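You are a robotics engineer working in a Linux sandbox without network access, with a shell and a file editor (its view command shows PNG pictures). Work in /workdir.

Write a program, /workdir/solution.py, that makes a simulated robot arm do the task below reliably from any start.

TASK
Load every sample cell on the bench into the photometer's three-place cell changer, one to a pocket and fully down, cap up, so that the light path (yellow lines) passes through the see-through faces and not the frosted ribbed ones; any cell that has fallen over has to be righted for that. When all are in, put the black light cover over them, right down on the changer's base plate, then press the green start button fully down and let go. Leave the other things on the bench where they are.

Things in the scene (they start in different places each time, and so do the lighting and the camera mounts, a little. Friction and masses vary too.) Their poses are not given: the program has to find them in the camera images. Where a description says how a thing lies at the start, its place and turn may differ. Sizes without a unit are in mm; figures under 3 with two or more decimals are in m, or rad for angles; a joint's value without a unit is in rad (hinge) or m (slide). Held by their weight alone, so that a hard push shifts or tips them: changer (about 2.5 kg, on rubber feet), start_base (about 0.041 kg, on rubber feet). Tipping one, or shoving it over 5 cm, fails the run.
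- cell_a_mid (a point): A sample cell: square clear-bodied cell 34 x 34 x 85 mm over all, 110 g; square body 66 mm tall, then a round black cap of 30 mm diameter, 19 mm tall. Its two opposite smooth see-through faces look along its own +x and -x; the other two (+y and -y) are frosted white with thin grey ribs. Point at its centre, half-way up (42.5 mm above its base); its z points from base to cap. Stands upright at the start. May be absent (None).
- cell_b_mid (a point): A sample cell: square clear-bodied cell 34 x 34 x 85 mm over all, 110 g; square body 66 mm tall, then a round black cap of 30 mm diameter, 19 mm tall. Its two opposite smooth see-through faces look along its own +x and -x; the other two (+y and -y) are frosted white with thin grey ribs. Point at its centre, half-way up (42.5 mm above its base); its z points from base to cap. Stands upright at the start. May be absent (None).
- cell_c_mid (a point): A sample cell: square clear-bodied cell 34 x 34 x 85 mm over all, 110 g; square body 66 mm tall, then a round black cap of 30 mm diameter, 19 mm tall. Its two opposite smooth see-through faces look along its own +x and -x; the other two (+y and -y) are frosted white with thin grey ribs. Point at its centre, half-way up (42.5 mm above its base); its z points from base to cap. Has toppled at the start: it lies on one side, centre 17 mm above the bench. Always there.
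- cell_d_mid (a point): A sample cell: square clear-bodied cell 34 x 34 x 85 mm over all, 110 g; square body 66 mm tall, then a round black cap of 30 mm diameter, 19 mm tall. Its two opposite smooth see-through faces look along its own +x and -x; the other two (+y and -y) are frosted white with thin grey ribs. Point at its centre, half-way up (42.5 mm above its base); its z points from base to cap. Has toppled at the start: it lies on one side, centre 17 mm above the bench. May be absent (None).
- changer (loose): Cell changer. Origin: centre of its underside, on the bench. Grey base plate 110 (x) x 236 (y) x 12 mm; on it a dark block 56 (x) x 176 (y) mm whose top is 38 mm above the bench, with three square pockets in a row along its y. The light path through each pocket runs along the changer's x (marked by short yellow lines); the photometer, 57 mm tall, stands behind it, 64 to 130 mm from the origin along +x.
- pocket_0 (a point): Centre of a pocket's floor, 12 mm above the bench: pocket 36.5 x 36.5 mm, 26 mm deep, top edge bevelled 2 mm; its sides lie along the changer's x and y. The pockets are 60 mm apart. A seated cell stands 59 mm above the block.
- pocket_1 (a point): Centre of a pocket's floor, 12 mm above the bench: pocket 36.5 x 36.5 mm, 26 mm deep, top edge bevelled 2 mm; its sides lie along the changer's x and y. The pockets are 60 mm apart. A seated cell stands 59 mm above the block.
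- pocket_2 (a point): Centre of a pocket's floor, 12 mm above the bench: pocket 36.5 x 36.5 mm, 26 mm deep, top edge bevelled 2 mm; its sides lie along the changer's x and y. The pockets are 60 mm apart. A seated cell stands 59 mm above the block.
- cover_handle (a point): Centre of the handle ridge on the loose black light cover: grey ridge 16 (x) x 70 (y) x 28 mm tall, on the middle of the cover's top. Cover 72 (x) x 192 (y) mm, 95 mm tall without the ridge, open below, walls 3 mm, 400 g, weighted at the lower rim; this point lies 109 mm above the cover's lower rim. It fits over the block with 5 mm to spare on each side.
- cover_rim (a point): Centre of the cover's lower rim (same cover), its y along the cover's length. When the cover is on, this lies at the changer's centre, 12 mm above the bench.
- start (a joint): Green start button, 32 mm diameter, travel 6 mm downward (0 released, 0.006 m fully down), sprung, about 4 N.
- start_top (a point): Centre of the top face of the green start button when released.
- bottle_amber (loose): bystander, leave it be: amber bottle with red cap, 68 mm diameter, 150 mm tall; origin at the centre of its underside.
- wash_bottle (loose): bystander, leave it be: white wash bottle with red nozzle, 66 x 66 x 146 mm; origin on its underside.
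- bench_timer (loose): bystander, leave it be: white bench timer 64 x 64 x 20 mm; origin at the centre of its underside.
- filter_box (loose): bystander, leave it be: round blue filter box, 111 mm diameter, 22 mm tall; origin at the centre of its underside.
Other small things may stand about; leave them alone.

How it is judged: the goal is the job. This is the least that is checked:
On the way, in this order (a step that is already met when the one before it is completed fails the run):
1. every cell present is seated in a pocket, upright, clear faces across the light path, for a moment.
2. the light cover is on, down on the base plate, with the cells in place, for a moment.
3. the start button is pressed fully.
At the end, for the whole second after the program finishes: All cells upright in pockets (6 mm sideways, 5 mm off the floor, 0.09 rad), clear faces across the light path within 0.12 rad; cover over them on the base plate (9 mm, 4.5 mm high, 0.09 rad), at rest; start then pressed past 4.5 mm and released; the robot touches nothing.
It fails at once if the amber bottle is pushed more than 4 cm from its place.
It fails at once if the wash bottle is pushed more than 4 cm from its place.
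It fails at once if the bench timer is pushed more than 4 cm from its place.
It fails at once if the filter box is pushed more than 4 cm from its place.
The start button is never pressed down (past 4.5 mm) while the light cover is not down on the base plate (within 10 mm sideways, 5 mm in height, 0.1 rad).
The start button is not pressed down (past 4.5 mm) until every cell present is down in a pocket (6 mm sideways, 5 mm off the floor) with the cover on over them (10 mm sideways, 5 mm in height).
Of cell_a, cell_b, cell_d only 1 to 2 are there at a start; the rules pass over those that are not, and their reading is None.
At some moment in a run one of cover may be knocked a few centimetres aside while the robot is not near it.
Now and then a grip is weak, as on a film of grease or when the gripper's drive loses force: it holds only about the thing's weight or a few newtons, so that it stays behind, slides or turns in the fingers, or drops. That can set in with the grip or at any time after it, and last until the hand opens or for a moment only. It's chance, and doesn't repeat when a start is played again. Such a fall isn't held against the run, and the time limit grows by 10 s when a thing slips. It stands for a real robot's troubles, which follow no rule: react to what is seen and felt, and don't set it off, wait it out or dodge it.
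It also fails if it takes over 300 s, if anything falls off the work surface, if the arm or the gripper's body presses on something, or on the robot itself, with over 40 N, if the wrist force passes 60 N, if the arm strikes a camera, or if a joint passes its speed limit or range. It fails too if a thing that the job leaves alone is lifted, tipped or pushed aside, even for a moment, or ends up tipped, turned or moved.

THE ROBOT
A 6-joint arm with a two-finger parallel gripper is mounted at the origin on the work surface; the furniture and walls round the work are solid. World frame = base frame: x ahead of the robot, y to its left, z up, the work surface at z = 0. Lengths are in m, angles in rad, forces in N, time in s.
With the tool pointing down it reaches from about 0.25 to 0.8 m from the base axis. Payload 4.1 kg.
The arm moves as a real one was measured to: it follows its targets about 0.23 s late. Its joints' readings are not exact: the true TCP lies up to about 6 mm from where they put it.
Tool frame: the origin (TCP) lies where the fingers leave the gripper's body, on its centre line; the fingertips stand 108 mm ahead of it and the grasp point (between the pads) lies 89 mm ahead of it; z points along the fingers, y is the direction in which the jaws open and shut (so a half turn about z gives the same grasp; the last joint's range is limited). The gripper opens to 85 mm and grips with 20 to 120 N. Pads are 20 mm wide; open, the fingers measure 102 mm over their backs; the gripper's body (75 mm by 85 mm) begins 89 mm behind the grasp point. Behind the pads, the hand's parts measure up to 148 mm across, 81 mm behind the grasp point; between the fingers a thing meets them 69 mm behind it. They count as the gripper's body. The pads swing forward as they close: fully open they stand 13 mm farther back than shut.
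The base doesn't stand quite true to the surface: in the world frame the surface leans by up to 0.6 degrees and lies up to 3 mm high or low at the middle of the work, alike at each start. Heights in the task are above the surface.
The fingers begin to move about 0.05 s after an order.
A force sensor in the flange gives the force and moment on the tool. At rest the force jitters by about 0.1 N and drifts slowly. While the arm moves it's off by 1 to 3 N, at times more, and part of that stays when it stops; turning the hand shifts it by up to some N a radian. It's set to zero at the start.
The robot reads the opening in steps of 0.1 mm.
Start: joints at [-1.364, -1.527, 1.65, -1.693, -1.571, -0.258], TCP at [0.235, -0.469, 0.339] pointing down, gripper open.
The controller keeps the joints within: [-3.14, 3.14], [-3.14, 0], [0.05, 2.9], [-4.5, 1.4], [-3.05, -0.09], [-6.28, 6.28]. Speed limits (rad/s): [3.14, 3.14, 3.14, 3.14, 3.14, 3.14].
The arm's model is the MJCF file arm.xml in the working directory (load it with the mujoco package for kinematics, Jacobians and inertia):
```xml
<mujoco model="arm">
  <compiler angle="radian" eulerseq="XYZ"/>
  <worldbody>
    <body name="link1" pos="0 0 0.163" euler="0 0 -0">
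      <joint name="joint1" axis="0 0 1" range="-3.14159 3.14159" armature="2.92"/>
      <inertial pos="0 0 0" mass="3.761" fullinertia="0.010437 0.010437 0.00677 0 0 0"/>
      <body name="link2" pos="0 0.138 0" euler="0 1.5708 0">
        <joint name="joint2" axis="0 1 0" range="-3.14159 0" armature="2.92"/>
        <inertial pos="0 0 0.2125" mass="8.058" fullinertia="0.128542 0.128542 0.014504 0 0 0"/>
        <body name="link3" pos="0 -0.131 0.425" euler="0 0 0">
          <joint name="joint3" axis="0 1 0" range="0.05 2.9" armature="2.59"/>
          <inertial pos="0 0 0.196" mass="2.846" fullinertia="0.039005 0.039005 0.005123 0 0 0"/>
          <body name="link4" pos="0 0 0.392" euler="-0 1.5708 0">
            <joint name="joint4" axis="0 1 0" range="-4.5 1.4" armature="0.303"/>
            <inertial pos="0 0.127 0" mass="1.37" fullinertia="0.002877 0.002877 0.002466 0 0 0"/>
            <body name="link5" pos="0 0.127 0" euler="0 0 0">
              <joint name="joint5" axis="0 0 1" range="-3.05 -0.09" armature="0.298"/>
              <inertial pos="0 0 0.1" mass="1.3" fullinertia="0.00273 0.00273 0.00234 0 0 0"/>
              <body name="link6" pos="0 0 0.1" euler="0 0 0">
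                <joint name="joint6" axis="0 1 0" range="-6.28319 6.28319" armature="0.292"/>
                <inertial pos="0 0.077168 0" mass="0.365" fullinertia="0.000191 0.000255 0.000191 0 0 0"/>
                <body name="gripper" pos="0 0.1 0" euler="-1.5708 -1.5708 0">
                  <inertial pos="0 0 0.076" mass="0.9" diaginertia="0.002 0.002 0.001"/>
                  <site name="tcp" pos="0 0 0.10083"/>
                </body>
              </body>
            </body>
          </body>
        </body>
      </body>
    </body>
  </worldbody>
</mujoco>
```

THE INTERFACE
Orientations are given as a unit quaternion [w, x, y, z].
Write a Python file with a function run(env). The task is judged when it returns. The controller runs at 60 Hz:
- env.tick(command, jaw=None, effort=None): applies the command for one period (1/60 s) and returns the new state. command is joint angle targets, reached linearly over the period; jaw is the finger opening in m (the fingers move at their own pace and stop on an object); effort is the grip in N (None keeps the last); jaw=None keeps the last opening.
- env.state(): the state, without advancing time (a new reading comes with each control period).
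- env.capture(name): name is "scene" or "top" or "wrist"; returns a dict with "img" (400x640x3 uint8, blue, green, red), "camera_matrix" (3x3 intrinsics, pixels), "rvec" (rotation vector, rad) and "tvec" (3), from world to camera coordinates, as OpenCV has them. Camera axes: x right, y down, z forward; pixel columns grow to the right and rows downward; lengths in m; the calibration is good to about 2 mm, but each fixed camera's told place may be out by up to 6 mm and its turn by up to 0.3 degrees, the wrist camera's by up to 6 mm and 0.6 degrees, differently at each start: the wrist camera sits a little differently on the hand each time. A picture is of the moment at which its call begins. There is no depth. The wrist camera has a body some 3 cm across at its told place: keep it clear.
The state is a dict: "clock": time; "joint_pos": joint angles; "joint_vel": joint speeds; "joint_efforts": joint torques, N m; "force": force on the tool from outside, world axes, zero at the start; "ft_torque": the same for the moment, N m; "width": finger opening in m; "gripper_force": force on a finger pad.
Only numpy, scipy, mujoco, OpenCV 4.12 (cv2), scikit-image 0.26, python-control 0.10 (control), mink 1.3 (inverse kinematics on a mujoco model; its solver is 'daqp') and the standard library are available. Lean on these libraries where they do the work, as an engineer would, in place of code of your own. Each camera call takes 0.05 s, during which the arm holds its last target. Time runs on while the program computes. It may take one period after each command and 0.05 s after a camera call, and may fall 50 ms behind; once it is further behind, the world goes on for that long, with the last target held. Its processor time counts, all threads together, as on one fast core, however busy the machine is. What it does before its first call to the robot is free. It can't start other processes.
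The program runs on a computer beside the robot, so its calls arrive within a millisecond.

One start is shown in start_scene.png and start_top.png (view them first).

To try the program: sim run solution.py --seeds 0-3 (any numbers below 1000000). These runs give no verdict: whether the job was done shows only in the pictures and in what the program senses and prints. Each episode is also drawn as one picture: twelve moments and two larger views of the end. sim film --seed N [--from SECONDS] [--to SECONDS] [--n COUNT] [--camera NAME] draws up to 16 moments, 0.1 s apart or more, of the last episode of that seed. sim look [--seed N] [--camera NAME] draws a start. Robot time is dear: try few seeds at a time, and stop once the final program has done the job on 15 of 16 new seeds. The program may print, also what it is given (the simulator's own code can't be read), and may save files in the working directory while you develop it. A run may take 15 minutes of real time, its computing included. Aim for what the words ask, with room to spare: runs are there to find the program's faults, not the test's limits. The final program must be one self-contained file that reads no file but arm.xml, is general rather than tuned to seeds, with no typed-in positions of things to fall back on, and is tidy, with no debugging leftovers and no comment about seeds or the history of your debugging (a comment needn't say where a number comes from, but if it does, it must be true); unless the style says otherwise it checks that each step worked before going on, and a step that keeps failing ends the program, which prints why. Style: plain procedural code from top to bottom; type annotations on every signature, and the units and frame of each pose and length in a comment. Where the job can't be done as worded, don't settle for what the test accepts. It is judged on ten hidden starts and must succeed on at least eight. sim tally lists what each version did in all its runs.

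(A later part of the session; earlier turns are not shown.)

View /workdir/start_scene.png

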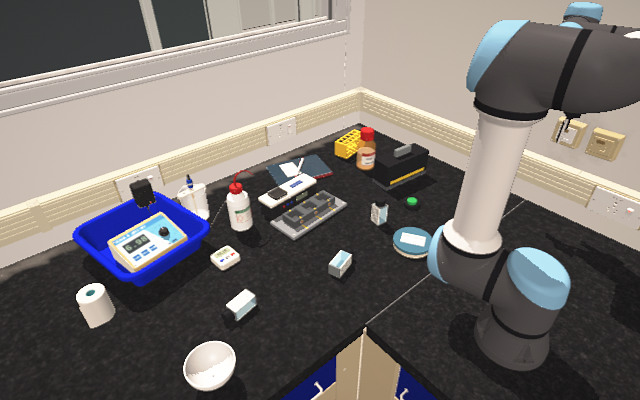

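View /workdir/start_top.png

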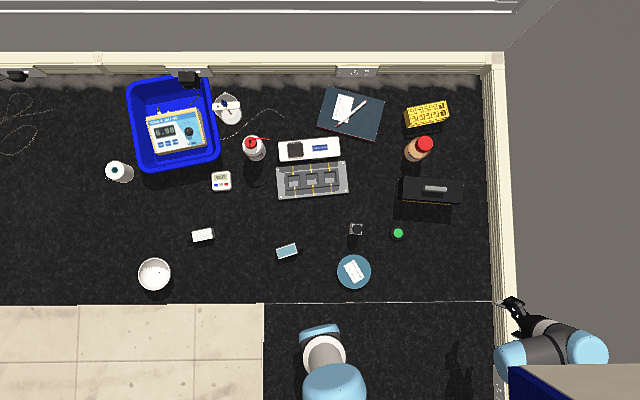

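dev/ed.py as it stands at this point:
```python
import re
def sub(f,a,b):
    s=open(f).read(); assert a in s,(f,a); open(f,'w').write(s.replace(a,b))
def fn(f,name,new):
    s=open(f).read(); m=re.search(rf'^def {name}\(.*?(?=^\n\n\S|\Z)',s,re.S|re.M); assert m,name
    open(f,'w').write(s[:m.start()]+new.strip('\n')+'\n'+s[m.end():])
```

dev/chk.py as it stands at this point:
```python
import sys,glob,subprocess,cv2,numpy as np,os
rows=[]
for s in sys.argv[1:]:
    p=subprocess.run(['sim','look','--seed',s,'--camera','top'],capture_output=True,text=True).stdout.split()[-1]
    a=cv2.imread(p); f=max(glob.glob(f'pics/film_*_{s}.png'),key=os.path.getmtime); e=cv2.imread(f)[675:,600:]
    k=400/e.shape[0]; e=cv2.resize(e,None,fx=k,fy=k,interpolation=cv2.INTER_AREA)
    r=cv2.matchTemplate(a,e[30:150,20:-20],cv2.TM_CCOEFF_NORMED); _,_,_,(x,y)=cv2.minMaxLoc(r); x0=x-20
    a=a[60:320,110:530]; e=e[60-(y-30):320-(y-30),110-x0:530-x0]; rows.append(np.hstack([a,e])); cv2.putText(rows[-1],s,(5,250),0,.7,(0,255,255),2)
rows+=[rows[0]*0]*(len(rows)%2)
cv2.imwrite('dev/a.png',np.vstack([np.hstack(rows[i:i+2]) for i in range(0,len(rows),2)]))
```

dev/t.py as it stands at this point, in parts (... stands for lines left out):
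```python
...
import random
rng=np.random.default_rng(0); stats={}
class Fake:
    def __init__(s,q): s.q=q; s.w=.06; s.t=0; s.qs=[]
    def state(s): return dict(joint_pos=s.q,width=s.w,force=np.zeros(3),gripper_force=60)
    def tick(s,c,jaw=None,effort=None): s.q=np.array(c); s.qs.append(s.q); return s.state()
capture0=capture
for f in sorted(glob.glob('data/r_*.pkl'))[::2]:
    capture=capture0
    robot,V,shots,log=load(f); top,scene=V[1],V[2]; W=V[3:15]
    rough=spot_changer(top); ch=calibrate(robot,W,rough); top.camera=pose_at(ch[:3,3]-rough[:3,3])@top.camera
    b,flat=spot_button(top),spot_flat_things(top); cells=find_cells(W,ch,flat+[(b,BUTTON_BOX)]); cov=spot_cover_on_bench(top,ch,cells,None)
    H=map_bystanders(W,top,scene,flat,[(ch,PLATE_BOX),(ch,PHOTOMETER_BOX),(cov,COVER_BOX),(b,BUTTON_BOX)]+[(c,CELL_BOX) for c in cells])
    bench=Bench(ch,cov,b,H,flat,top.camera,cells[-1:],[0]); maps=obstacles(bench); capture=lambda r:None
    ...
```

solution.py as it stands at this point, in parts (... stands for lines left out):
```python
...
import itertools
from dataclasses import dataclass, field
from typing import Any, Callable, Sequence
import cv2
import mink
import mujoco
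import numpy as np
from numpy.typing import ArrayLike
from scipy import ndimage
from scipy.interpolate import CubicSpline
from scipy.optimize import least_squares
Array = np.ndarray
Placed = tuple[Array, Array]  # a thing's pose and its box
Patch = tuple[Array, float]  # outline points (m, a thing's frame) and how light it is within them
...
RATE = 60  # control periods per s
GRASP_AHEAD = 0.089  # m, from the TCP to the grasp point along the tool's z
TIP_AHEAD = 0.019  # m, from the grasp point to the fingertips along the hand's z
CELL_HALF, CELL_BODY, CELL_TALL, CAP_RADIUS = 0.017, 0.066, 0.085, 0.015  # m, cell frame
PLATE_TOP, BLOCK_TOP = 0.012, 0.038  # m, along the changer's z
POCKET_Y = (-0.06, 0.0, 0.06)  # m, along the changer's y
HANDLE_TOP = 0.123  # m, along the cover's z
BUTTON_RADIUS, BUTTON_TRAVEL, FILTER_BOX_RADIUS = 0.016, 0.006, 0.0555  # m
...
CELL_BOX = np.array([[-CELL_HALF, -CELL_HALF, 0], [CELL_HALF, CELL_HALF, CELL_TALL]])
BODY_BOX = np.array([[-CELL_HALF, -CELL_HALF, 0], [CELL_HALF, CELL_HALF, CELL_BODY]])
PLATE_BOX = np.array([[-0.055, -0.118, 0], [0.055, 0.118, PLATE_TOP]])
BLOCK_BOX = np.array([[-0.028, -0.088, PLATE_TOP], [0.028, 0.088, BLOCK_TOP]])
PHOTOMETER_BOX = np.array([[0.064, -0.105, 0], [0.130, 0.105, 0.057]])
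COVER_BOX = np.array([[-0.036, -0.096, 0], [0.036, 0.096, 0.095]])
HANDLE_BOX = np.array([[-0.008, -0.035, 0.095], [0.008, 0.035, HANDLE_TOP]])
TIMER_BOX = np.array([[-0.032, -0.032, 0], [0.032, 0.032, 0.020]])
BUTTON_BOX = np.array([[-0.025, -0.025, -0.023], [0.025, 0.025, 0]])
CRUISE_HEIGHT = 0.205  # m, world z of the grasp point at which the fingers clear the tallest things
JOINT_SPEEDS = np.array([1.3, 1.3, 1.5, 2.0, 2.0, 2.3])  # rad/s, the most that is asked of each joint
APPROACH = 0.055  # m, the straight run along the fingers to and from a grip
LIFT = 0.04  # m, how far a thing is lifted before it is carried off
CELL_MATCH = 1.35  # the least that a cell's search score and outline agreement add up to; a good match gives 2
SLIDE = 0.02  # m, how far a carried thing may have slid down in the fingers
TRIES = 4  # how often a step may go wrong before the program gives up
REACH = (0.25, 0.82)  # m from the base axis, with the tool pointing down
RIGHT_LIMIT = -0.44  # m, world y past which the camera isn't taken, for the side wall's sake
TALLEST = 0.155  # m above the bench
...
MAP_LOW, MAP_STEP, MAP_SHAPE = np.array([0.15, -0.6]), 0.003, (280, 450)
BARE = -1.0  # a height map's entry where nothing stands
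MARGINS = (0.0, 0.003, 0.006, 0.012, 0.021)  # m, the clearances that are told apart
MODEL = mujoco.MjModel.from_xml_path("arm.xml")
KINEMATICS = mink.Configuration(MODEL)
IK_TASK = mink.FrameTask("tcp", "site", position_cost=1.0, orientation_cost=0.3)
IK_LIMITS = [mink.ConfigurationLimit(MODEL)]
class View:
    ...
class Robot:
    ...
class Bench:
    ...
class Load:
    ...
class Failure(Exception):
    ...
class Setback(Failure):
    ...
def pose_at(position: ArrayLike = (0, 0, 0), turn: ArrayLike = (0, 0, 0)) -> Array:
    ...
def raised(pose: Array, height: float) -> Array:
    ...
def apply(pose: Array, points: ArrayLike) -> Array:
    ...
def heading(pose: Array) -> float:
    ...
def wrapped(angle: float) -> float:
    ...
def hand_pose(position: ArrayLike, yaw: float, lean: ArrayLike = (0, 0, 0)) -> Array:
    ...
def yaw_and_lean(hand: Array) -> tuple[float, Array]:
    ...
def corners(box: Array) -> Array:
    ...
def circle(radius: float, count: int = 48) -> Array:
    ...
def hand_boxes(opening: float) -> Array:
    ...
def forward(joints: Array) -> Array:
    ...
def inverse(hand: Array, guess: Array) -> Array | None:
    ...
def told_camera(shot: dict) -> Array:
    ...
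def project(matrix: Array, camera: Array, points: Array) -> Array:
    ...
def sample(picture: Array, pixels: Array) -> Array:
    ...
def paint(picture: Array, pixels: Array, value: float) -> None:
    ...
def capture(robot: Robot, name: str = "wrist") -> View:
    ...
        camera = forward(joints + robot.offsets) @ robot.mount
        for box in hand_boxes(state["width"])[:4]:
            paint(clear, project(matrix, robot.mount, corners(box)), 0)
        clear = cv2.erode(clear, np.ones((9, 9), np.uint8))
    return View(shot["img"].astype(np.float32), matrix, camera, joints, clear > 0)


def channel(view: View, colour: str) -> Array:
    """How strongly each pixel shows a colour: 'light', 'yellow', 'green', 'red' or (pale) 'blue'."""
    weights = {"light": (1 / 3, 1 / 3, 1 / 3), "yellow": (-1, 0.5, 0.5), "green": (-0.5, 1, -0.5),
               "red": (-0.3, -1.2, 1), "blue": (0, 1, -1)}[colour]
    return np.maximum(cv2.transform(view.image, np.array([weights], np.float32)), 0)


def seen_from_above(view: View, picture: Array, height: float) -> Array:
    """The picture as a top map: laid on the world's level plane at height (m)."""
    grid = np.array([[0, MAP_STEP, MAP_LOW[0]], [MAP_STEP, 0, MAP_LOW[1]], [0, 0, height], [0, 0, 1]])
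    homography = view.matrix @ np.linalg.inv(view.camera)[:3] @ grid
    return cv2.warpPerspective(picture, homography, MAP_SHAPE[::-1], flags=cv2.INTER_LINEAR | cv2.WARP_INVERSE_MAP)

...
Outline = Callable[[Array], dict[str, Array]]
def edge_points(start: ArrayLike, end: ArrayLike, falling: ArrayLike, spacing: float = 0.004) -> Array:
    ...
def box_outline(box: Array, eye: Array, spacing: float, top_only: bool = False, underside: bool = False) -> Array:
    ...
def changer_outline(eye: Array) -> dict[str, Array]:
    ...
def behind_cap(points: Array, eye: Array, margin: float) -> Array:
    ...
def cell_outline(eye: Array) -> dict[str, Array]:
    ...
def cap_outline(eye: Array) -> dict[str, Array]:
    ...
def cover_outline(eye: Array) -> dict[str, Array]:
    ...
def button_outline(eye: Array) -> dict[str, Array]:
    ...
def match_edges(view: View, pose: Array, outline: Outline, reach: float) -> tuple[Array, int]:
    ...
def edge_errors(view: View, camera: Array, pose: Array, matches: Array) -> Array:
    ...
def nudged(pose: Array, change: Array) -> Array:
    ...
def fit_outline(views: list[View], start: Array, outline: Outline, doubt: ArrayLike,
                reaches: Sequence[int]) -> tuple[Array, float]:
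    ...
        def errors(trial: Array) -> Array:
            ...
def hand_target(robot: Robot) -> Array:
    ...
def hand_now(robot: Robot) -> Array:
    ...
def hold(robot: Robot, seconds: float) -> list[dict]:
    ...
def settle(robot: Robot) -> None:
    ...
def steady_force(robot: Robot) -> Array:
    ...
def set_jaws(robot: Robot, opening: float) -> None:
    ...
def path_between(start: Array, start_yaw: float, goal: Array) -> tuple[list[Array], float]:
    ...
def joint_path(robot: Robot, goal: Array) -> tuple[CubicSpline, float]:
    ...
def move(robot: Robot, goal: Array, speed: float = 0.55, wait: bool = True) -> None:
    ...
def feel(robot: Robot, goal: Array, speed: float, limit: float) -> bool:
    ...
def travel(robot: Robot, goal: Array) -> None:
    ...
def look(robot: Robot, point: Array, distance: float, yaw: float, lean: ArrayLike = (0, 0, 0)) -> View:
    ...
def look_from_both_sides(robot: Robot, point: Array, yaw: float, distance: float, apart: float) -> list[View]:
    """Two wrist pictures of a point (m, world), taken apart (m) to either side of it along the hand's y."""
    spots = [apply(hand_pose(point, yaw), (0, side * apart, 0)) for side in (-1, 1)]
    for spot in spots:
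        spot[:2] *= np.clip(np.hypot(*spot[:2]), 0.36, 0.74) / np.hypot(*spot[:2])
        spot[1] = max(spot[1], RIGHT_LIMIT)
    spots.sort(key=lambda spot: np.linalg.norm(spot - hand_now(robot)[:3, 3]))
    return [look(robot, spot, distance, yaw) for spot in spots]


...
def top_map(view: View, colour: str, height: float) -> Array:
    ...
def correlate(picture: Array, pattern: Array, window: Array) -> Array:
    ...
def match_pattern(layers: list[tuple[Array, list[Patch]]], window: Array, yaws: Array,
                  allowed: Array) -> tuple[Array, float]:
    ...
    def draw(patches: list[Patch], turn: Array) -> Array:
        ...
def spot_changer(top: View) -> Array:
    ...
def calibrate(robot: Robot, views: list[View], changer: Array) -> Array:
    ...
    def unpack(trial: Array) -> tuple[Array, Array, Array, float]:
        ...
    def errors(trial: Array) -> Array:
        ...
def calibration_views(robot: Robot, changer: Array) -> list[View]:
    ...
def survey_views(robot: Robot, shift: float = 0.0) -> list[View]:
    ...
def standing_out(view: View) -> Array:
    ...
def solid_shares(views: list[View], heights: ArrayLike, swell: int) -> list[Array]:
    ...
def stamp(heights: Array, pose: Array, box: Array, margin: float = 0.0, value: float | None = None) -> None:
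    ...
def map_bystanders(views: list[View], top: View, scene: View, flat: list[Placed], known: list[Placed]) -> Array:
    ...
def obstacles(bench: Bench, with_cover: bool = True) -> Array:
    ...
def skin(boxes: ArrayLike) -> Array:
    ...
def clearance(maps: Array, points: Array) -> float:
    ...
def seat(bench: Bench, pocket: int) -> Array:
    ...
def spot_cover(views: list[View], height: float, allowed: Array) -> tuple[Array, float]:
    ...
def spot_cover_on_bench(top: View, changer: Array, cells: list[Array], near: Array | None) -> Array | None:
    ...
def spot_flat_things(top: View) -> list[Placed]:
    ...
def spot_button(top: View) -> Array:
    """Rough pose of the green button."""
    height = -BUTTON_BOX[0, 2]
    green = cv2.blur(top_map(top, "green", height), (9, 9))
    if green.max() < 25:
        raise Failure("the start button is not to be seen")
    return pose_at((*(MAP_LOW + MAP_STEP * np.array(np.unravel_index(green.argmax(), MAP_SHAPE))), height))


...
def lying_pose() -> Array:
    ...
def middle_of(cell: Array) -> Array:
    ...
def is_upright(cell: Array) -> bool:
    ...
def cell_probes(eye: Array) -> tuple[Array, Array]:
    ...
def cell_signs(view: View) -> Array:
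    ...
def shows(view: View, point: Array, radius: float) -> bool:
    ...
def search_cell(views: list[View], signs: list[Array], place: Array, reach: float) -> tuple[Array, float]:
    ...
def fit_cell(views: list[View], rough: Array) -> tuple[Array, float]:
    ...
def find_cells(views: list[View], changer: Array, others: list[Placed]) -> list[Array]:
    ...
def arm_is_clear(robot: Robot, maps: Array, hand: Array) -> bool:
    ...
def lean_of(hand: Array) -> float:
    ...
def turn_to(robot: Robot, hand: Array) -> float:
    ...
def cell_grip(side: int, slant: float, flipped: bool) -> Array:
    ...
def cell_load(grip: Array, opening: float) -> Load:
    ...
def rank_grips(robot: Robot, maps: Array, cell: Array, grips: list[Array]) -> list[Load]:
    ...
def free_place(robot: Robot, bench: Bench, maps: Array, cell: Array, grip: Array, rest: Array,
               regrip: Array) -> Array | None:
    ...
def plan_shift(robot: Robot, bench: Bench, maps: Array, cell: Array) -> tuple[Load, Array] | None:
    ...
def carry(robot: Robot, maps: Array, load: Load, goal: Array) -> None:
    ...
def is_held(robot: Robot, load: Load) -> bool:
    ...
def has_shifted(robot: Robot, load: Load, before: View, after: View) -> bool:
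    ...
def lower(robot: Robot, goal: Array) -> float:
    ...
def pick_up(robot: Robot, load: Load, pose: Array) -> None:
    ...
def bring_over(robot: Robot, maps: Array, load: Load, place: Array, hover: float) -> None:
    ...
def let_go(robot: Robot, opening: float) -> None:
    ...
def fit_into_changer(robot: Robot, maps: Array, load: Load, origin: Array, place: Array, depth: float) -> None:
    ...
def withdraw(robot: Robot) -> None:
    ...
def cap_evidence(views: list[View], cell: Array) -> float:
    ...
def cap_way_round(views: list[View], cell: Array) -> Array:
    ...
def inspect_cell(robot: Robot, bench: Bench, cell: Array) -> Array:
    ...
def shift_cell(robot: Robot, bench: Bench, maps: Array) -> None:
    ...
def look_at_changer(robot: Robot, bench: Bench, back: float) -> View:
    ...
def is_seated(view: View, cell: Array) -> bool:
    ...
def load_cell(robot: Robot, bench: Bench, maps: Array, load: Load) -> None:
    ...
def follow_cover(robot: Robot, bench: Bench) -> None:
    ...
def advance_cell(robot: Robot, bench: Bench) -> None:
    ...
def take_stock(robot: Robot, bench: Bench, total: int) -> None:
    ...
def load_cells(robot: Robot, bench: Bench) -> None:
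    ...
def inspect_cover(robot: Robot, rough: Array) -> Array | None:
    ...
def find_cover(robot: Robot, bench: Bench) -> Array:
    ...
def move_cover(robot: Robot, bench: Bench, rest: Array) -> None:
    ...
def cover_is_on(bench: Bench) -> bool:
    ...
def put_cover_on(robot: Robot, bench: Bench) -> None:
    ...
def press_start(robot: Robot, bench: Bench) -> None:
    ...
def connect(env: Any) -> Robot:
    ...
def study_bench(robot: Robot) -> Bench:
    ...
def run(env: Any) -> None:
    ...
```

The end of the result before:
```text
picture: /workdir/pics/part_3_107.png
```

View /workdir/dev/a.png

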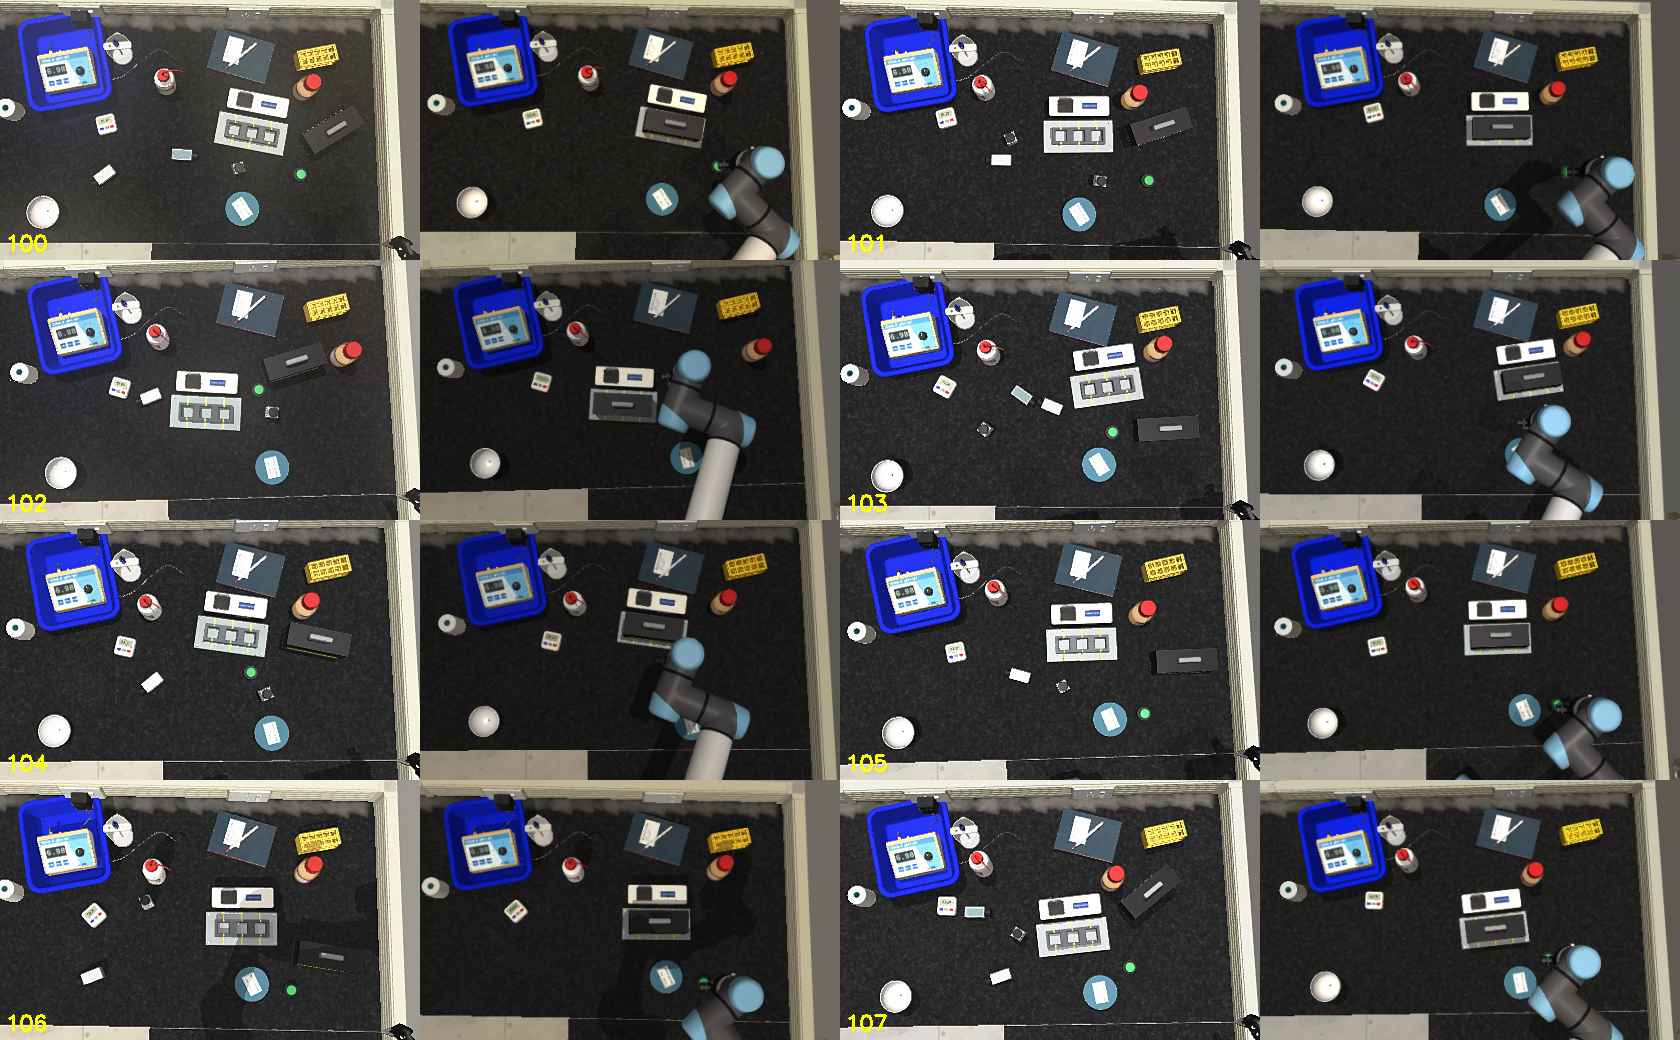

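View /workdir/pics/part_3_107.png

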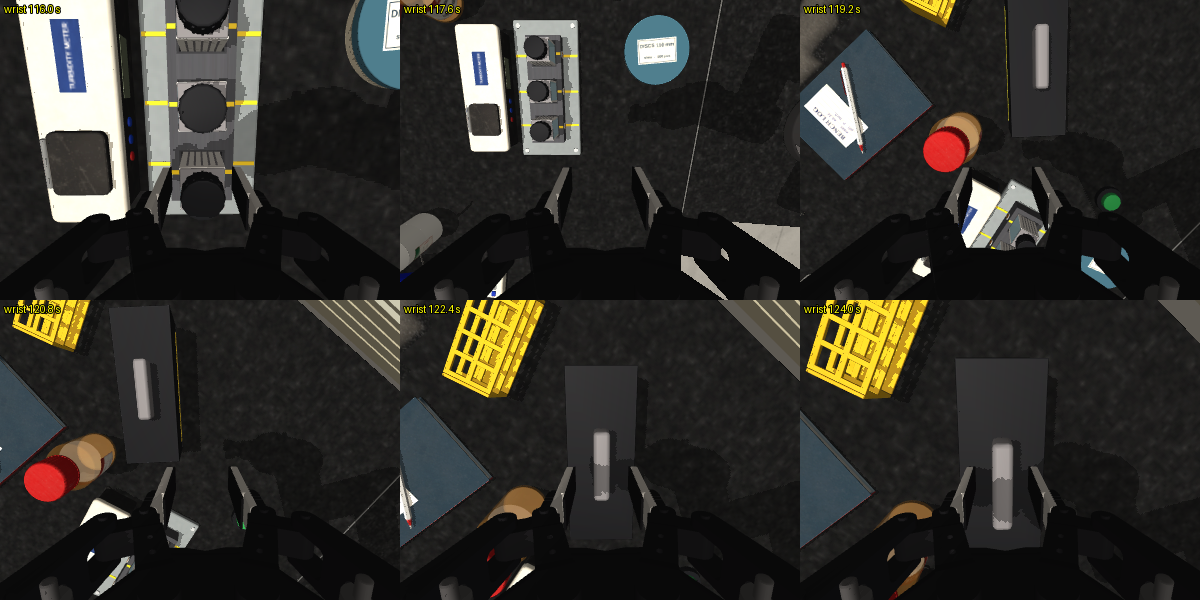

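```bash
cd /workdir; for s in $(seq 200 279); do p=$(sim look --seed $s --camera top | awk '{print $2}'); mv $p data/look_top_$s.png; done
cat > dev/t.py <<'E'
robot,V,shots,log=load('data/r_32b4.pkl'); top=V[1]; R=[]
for s in range(200,280):
    v=View(cv2.imread(f'data/look_top_{s}.png').astype(np.float32),top.matrix,top.camera,None,top.clear); c=spot_changer(v); cov=spot_cover_on_bench(v,c,[],None); b=spot_button(v); fl=spot_flat_things(v)
    R.append((s,*c[:2,3],heading(c),*cov[:2,3],np.hypot(*cov[:2,3]),heading(cov),*b[:2,3],np.hypot(*b[:2,3]),len(fl)))
R=np.array(R); print(R.min(0).round(2));print(R.max(0).round(2)); o=R[np.argsort(-R[:,6])]; print(o[:6].round(2))
mont([cv2.imread(f'data/look_top_{int(s)}.png')[60:320,110:530] for s in o[::4,0]],4)
E
cat solution.py dev/off.py dev/t.py > dev/x.py; python dev/x.py
```

View /workdir/dev/a.png

```text
[200.     0.47  -0.12  -0.24   0.39  -0.36   0.45  -0.73   0.28  -0.31   0.37   2.  ]
[279.     0.66   0.13   0.19   0.65  -0.18   0.7    0.63   0.6   -0.06   0.62   2.  ]
[[205.     0.63  -0.06  -0.13   0.61  -0.34   0.7   -0.31   0.41  -0.3    0.51   2.  ]
 [218.     0.63  -0.01   0.04   0.6   -0.34   0.69  -0.31   0.5   -0.29   0.58   2.  ]
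 [252.     0.62   0.07   0.01   0.65  -0.24   0.69   0.21   0.45  -0.3    0.54   2.  ]
 [223.     0.54  -0.08  -0.08   0.58  -0.34   0.68   0.21   0.43  -0.25   0.5    2.  ]
 [266.     0.65   0.08  -0.09   0.6   -0.31   0.68   0.1    0.57  -0.17   0.6    2.  ]
 [215.     0.58  -0.02   0.13   0.59  -0.33   0.67  -0.31   0.39  -0.27   0.47   2.  ]]
```

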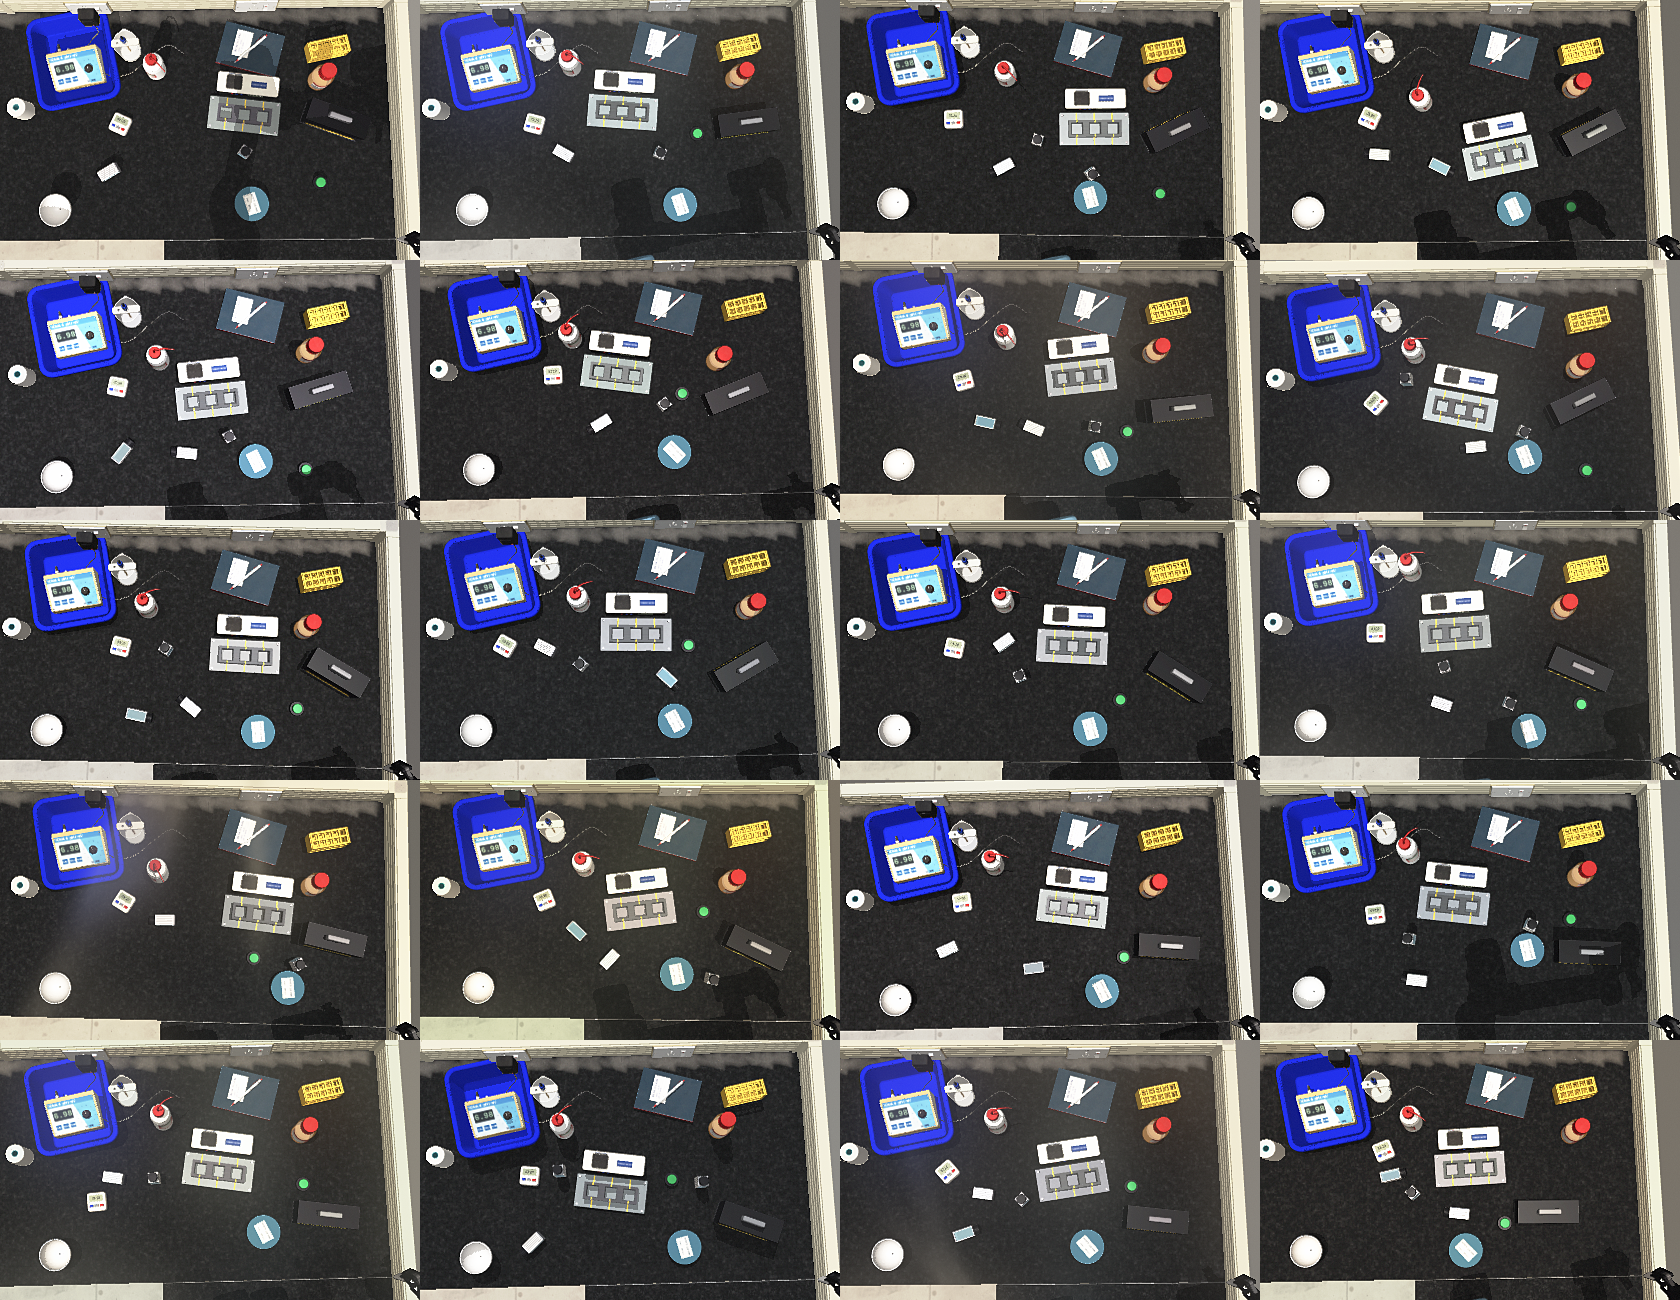

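```bash
cd /workdir; cat > dev/t.py <<'E'
robot,V,shots,log=load('data/r_32b4.pkl'); top=V[1]; R=[];O=[]
for s in range(200,280):
    v=View(cv2.imread(f'data/look_top_{s}.png').astype(np.float32),top.matrix,top.camera,None,top.clear)
    g=cv2.blur(top_map(v,'green',.023),(9,9)); m=g.max(); stamp(g,spot_button(v),BUTTON_BOX,.02,0); R.append((m,g.max(),m/g.max()))
    c=spot_changer(v); O.append((np.hypot(*spot_cover_on_bench(v,c,[],None)[:2,3]),s))
print(np.sort(R,axis=0)[[0,1,2,-1]].round(1)); print([s for _,s in sorted(O,reverse=True)][::4])
E
cat solution.py dev/off.py dev/t.py > dev/x.py; python dev/x.py
```

```text
[[ 55.2  41.7   1. ]
 [ 56.7  42.5   1. ]
 [ 66.9  43.    1.4]
 [107.1  58.5   2.3]]
[205, 266, 208, 230, 265, 242, 212, 209, 239, 240, 251, 253, 274, 226, 236, 204, 245, 278, 222, 210]
```

```bash
cd /workdir; cat > dev/e10.py <<'E'
from ed import *
S='solution.py'
fn(S,'channel','''
def channel(view: View, colour: str) -> Array:
    """How strongly each pixel shows a colour: 'light', 'yellow', 'green', 'red' or (pale) 'blue'."""
    if colour == "green":
        return np.maximum(view.image[..., 1] - np.maximum(view.image[..., 0], view.image[..., 2]), 0)
    weights = {"light": (1 / 3, 1 / 3, 1 / 3), "yellow": (-1, 0.5, 0.5), "red": (-0.3, -1.2, 1), "blue": (0, 1, -1)}
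    return np.maximum(cv2.transform(view.image, np.array([weights[colour]], np.float32)), 0)
''')
sub(S,"if green.max() < 25:","if green.max() < 20:")
sub(S,'''    for spot in spots:
        spot[:2] *= np.clip(np.hypot(*spot[:2]), 0.36, 0.74) / np.hypot(*spot[:2])
''','''    offset = robot.mount[0, 3] * np.array([np.cos(yaw), np.sin(yaw)])  # m, world, from the hand to the camera
    for spot in spots:
        hand = spot[:2] - offset
        spot[:2] = offset + hand * np.clip(np.hypot(*hand), 0.30, 0.80) / np.hypot(*hand)
''')
sub(S,"to either side of it along the hand's y.\"\"\"","to either side along the hand's y, reach allowing.\"\"\"")
E
PYTHONPATH=dev python dev/e10.py; awk 'length>120{print FNR}' solution.py
cat >> dev/t.py <<'E'
for f in sorted(glob.glob('data/r_*.pkl')):
    robot,V,shots,log=load(f)
    if shots[-1]['s']['width']>.002: continue
    rough=spot_changer(V[1]); ch=calibrate(robot,V[3:15],rough); V[1].camera=pose_at(ch[:3,3]-rough[:3,3])@V[1].camera
    for v in V[-2:]: v.camera=forward(v.joints+robot.offsets)@robot.mount
    b,a=fit_outline(V[-2:],spot_button(V[1]),button_outline,(0.01, 0.01, 0.005, 1e-3, 1e-3, 1e-3),(20, 10, 5, 2)); print(f,b[:3,3].round(4),round(a,2))
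E
cat solution.py dev/off.py dev/t.py > dev/x.py; python dev/x.py
```

```text
[[47.1  5.3  4.4]
 [50.2  5.4  5.5]
 [58.6  5.7  5.6]
 [94.5 12.1 15.6]]
[205, 266, 208, 230, 265, 242, 212, 209, 239, 240, 251, 253, 274, 226, 236, 204, 245, 278, 222, 210]
data/r_0d6d.pkl [ 0.4371 -0.0953  0.023 ] 0.05
data/r_0f58.pkl [ 0.5089 -0.2235  0.02  ] 1.0
data/r_36c4.pkl [ 0.3622 -0.2787  0.0199] 0.97
data/r_3ee0.pkl [ 0.4411 -0.1253  0.0197] 1.0
data/r_5560.pkl [ 0.3234 -0.2986  0.0204] 0.91
data/r_d1ac.pkl [ 0.4654 -0.1228  0.0208] 1.0
data/r_d5f8.pkl [ 0.41   -0.3144  0.0195] 1.0
```

```bash
cd /workdir; md5sum solution.py; sim run solution.py --seeds 209,210,226,278 | grep -v "seated in\|drawn"
```

```text
b138890ab645ccebfc4eeb31fd91d390  solution.py
seed 209: ran (157.7 s, 5.67 s of it while the program computed)
  peaks (forces smoothed over 0.04 s; joint_speed as a share of its limit): {'wrist_N': 33.77, 'joint_speed': 0.71}
  printed:
    Found 3 cells, 1 of them toppled.
    Setback with a cell: the grip was weak or it slid in the fingers.
    The cover is on.
    Start is pressed and released; the job is done.
seed 210: ran (148.49 s, 5.09 s of it while the program computed)
  peaks (forces smoothed over 0.04 s; joint_speed as a share of its limit): {'wrist_N': 17.05, 'joint_speed': 0.72}
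  printed:
    Found 3 cells, 2 of them toppled.
    The cover is on.
    Start is pressed and released; the job is done.
seed 226: ran (155.09 s, 5.04 s of it while the program computed)
  peaks (forces smoothed over 0.04 s; joint_speed as a share of its limit): {'wrist_N': 12.09, 'joint_speed': 0.71}
  printed:
    Found 3 cells, 2 of them toppled.
    The cover is on.
    Start is pressed and released; the job is done.
seed 278: ran (135.82 s, 4.53 s of it while the program computed)
  peaks (forces smoothed over 0.04 s; joint_speed as a share of its limit): {'wrist_N': 13.53, 'joint_speed': 0.72}
  printed:
    Found 3 cells, 1 of them toppled.
    The cover is on.
    Start is pressed and released; the job is done.
4 run
```

```bash
cd /workdir; sim run solution.py --seeds 108-113 | grep -v "seated in\|drawn"
```

```text
seed 108: ran (149.32 s, 5.47 s of it while the program computed)
  peaks (forces smoothed over 0.04 s; joint_speed as a share of its limit): {'wrist_N': 13.16, 'joint_speed': 0.72}
  printed:
    Found 3 cells, 2 of them toppled.
    The cover is on.
    Start is pressed and released; the job is done.
seed 109: ran (111.82 s, 4.81 s of it while the program computed)
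  peaks (forces smoothed over 0.04 s; joint_speed as a share of its limit): {'wrist_N': 14.0, 'joint_speed': 0.72}
  printed:
    Found 2 cells, 1 of them toppled.
    The cover is on.
    Start is pressed and released; the job is done.
seed 110: ran (142.12 s, 5.64 s of it while the program computed)
  peaks (forces smoothed over 0.04 s; joint_speed as a share of its limit): {'wrist_N': 21.19, 'joint_speed': 0.71}
  printed:
    Found 3 cells, 1 of them toppled.
    Setback with a cell: the grip was weak or it slid in the fingers.
    The cover is on.
    Start is pressed and released; the job is done.
seed 111: ran (133.84 s, 5.17 s of it while the program computed)
  peaks (forces smoothed over 0.04 s; joint_speed as a share of its limit): {'wrist_N': 12.77, 'joint_speed': 0.71}
  printed:
    Found 3 cells, 1 of them toppled.
    The cover is on.
    Start is pressed and released; the job is done.
seed 112: ran (112.25 s, 4.53 s of it while the program computed)
  peaks (forces smoothed over 0.04 s; joint_speed as a share of its limit): {'wrist_N': 12.82, 'joint_speed': 0.72}
  printed:
    Found 2 cells, 1 of them toppled.
    The cover is on.
    Start is pressed and released; the job is done.
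seed 113: ran (113.92 s, 5.09 s of it while the program computed)
  peaks (forces smoothed over 0.04 s; joint_speed as a share of its limit): {'wrist_N': 15.2, 'joint_speed': 0.71}
  printed:
    Found 2 cells, 1 of them toppled.
    The cover is on.
    Start is pressed and released; the job is done.
6 run
```

```bash
cd /workdir; sim run solution.py --seeds 114-119 | grep -v "seated in\|drawn"; python dev/chk.py 209 210 226 278 108 109 110 111; cp dev/a.png dev/b.png; python dev/chk.py 112 113 114 115 116 117 118 119
```

View /workdir/dev/b.png

View /workdir/dev/a.png

```text
seed 114: ran (125.65 s, 5.57 s of it while the program computed)
  peaks (forces smoothed over 0.04 s; joint_speed as a share of its limit): {'wrist_N': 14.31, 'joint_speed': 0.71}
  printed:
    Found 2 cells, 1 of them toppled.
    Setback with a cell: the grip was weak or it slid in the fingers.
    The cover is on.
    Start is pressed and released; the job is done.
seed 115: ran (127.3 s, 4.78 s of it while the program computed)
  peaks (forces smoothed over 0.04 s; joint_speed as a share of its limit): {'wrist_N': 14.85, 'joint_speed': 0.72}
  printed:
    Found 2 cells, 1 of them toppled.
    Setback with a cell: it slipped out of the fingers as it was lifted.
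    The cover is on.
    Start is pressed and released; the job is done.
seed 116: ran (114.6 s, 4.68 s of it while the program computed)
  peaks (forces smoothed over 0.04 s; joint_speed as a share of its limit): {'wrist_N': 14.49, 'joint_speed': 0.71}
  printed:
    Found 2 cells, 1 of them toppled.
    The cover is on.
    Start is pressed and released; the job is done.
seed 117: ran (128.76 s, 5.51 s of it while the program computed)
  peaks (forces smoothed over 0.04 s; joint_speed as a share of its limit): {'wrist_N': 16.86, 'joint_speed': 0.72}
  printed:
    Found 2 cells, 1 of them toppled.
    Setback with a cell: the grip was weak or it slid in the fingers.
    The cover is on.
    Start is pressed and released; the job is done.
seed 118: ran (114.25 s, 4.18 s of it while the program computed)
  peaks (forces smoothed over 0.04 s; joint_speed as a share of its limit): {'wrist_N': 16.93, 'joint_speed': 0.72}
  printed:
    Found 2 cells, 1 of them toppled.
    The cover is on.
    Start is pressed and released; the job is done.
seed 119: ran (130.02 s, 4.76 s of it while the program computed)
  peaks (forces smoothed over 0.04 s; joint_speed as a share of its limit): {'wrist_N': 15.65, 'joint_speed': 0.72}
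  printed:
    Found 2 cells, 1 of them toppled.
    Setback with a cell: the grip was weak or it slid in the fingers.
    The cover is on.
    Start is pressed and released; the job is done.
6 run
```

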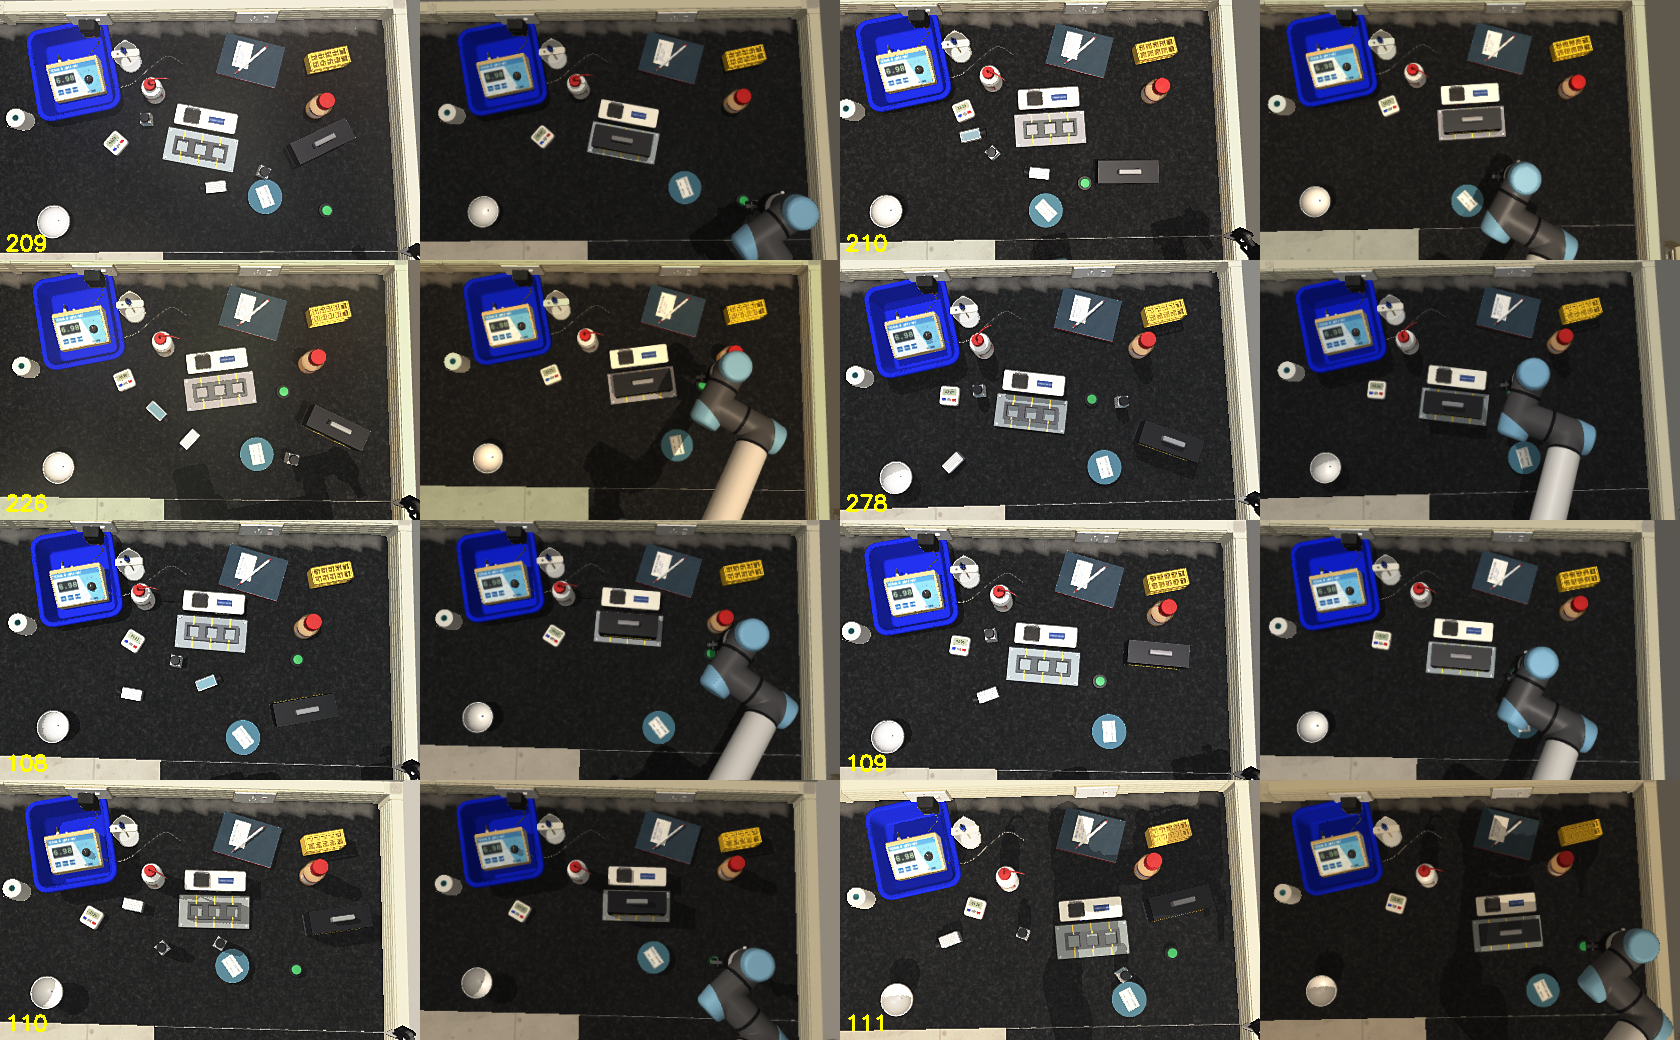

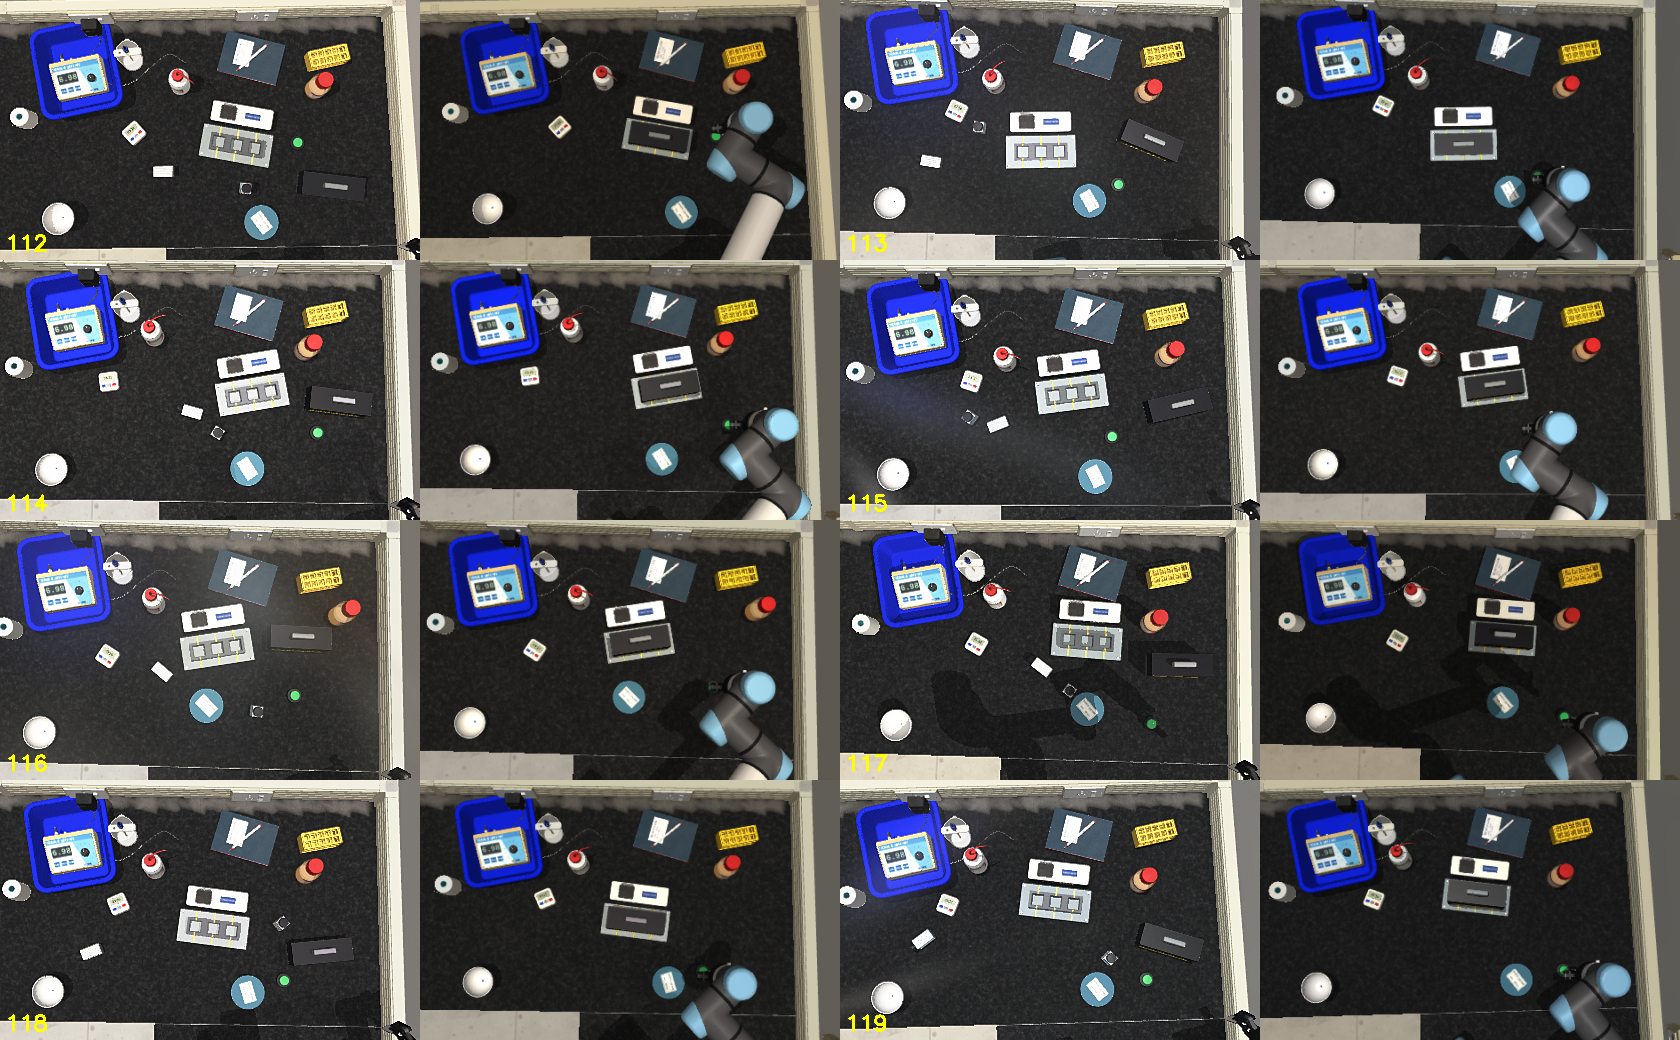

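```bash
cd /workdir; md5sum solution.py; python - <<'E'
import ast
t=ast.parse(open('solution.py').read())
for n in ast.walk(t):
    if isinstance(n,ast.FunctionDef) and (n.returns is None or any(a.annotation is None for a in n.args.args)): print('unannotated',n.name)
src=open('solution.py').read()
import re
for n in t.body:
    if isinstance(n,ast.FunctionDef) and len(re.findall(rf'\b{n.name}\b',src))<2: print('unused',n.name)
E
grep -n -i "seed\|debug\|open(" solution.py; sim tally | tail -40
```

```text
b138890ab645ccebfc4eeb31fd91d390  solution.py
versions 1-3: 6 runs
version 4, dev/r.py: 1 runs, on seeds 16; peak wrist force 7 N, highest fall 0 mm, largest shift of a thing to be left alone 0 mm
version 5, dev/r.py: 2 runs, on seeds 11,16; peak wrist force 21 N, highest fall 0 mm, largest shift of a thing to be left alone 0 mm
version 6, dev/r.py: 3 runs, on seeds 5,13,18; peak wrist force 20 N, highest fall 2 mm, largest shift of a thing to be left alone 0 mm
version 7, dev/r.py: 4 runs, on seeds 7-8,12,17; peak wrist force 33 N, highest fall 0 mm, largest shift of a thing to be left alone 0 mm
version 8, dev/i_18.py: 1 runs, on seeds 18; peak wrist force 19 N, highest fall 57 mm, largest shift of a thing to be left alone 0 mm
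version 9, dev/i_13.py: 1 runs, on seeds 13; peak wrist force 29 N, highest fall 38 mm, largest shift of a thing to be left alone 0 mm
version 10, dev/i_17.py: 1 runs, on seeds 17; peak wrist force 14 N, highest fall 80 mm, largest shift of a thing to be left alone 0 mm
version 11, dev/i_18.py: 1 runs, on seeds 18; peak wrist force 15 N, highest fall 57 mm, largest shift of a thing to be left alone 0 mm
version 12, dev/i_17.py: 1 runs, on seeds 17; peak wrist force 34 N, highest fall 26 mm, largest shift of a thing to be left alone 0 mm
version 13, solution.py: 4 runs, on seeds 100-103; peak wrist force 33 N, highest fall 0 mm, largest shift of a thing to be left alone 0 mm
version 14, solution.py: 5 runs, on seeds 103-107; peak wrist force 33 N, highest fall 0 mm, largest shift of a thing to be left alone 0 mm
version 15, solution.py as it stands: 16 runs, on seeds 108-119,209-210,226,278; peak wrist force 34 N, highest fall 0 mm, largest shift of a thing to be left alone 0 mm
```

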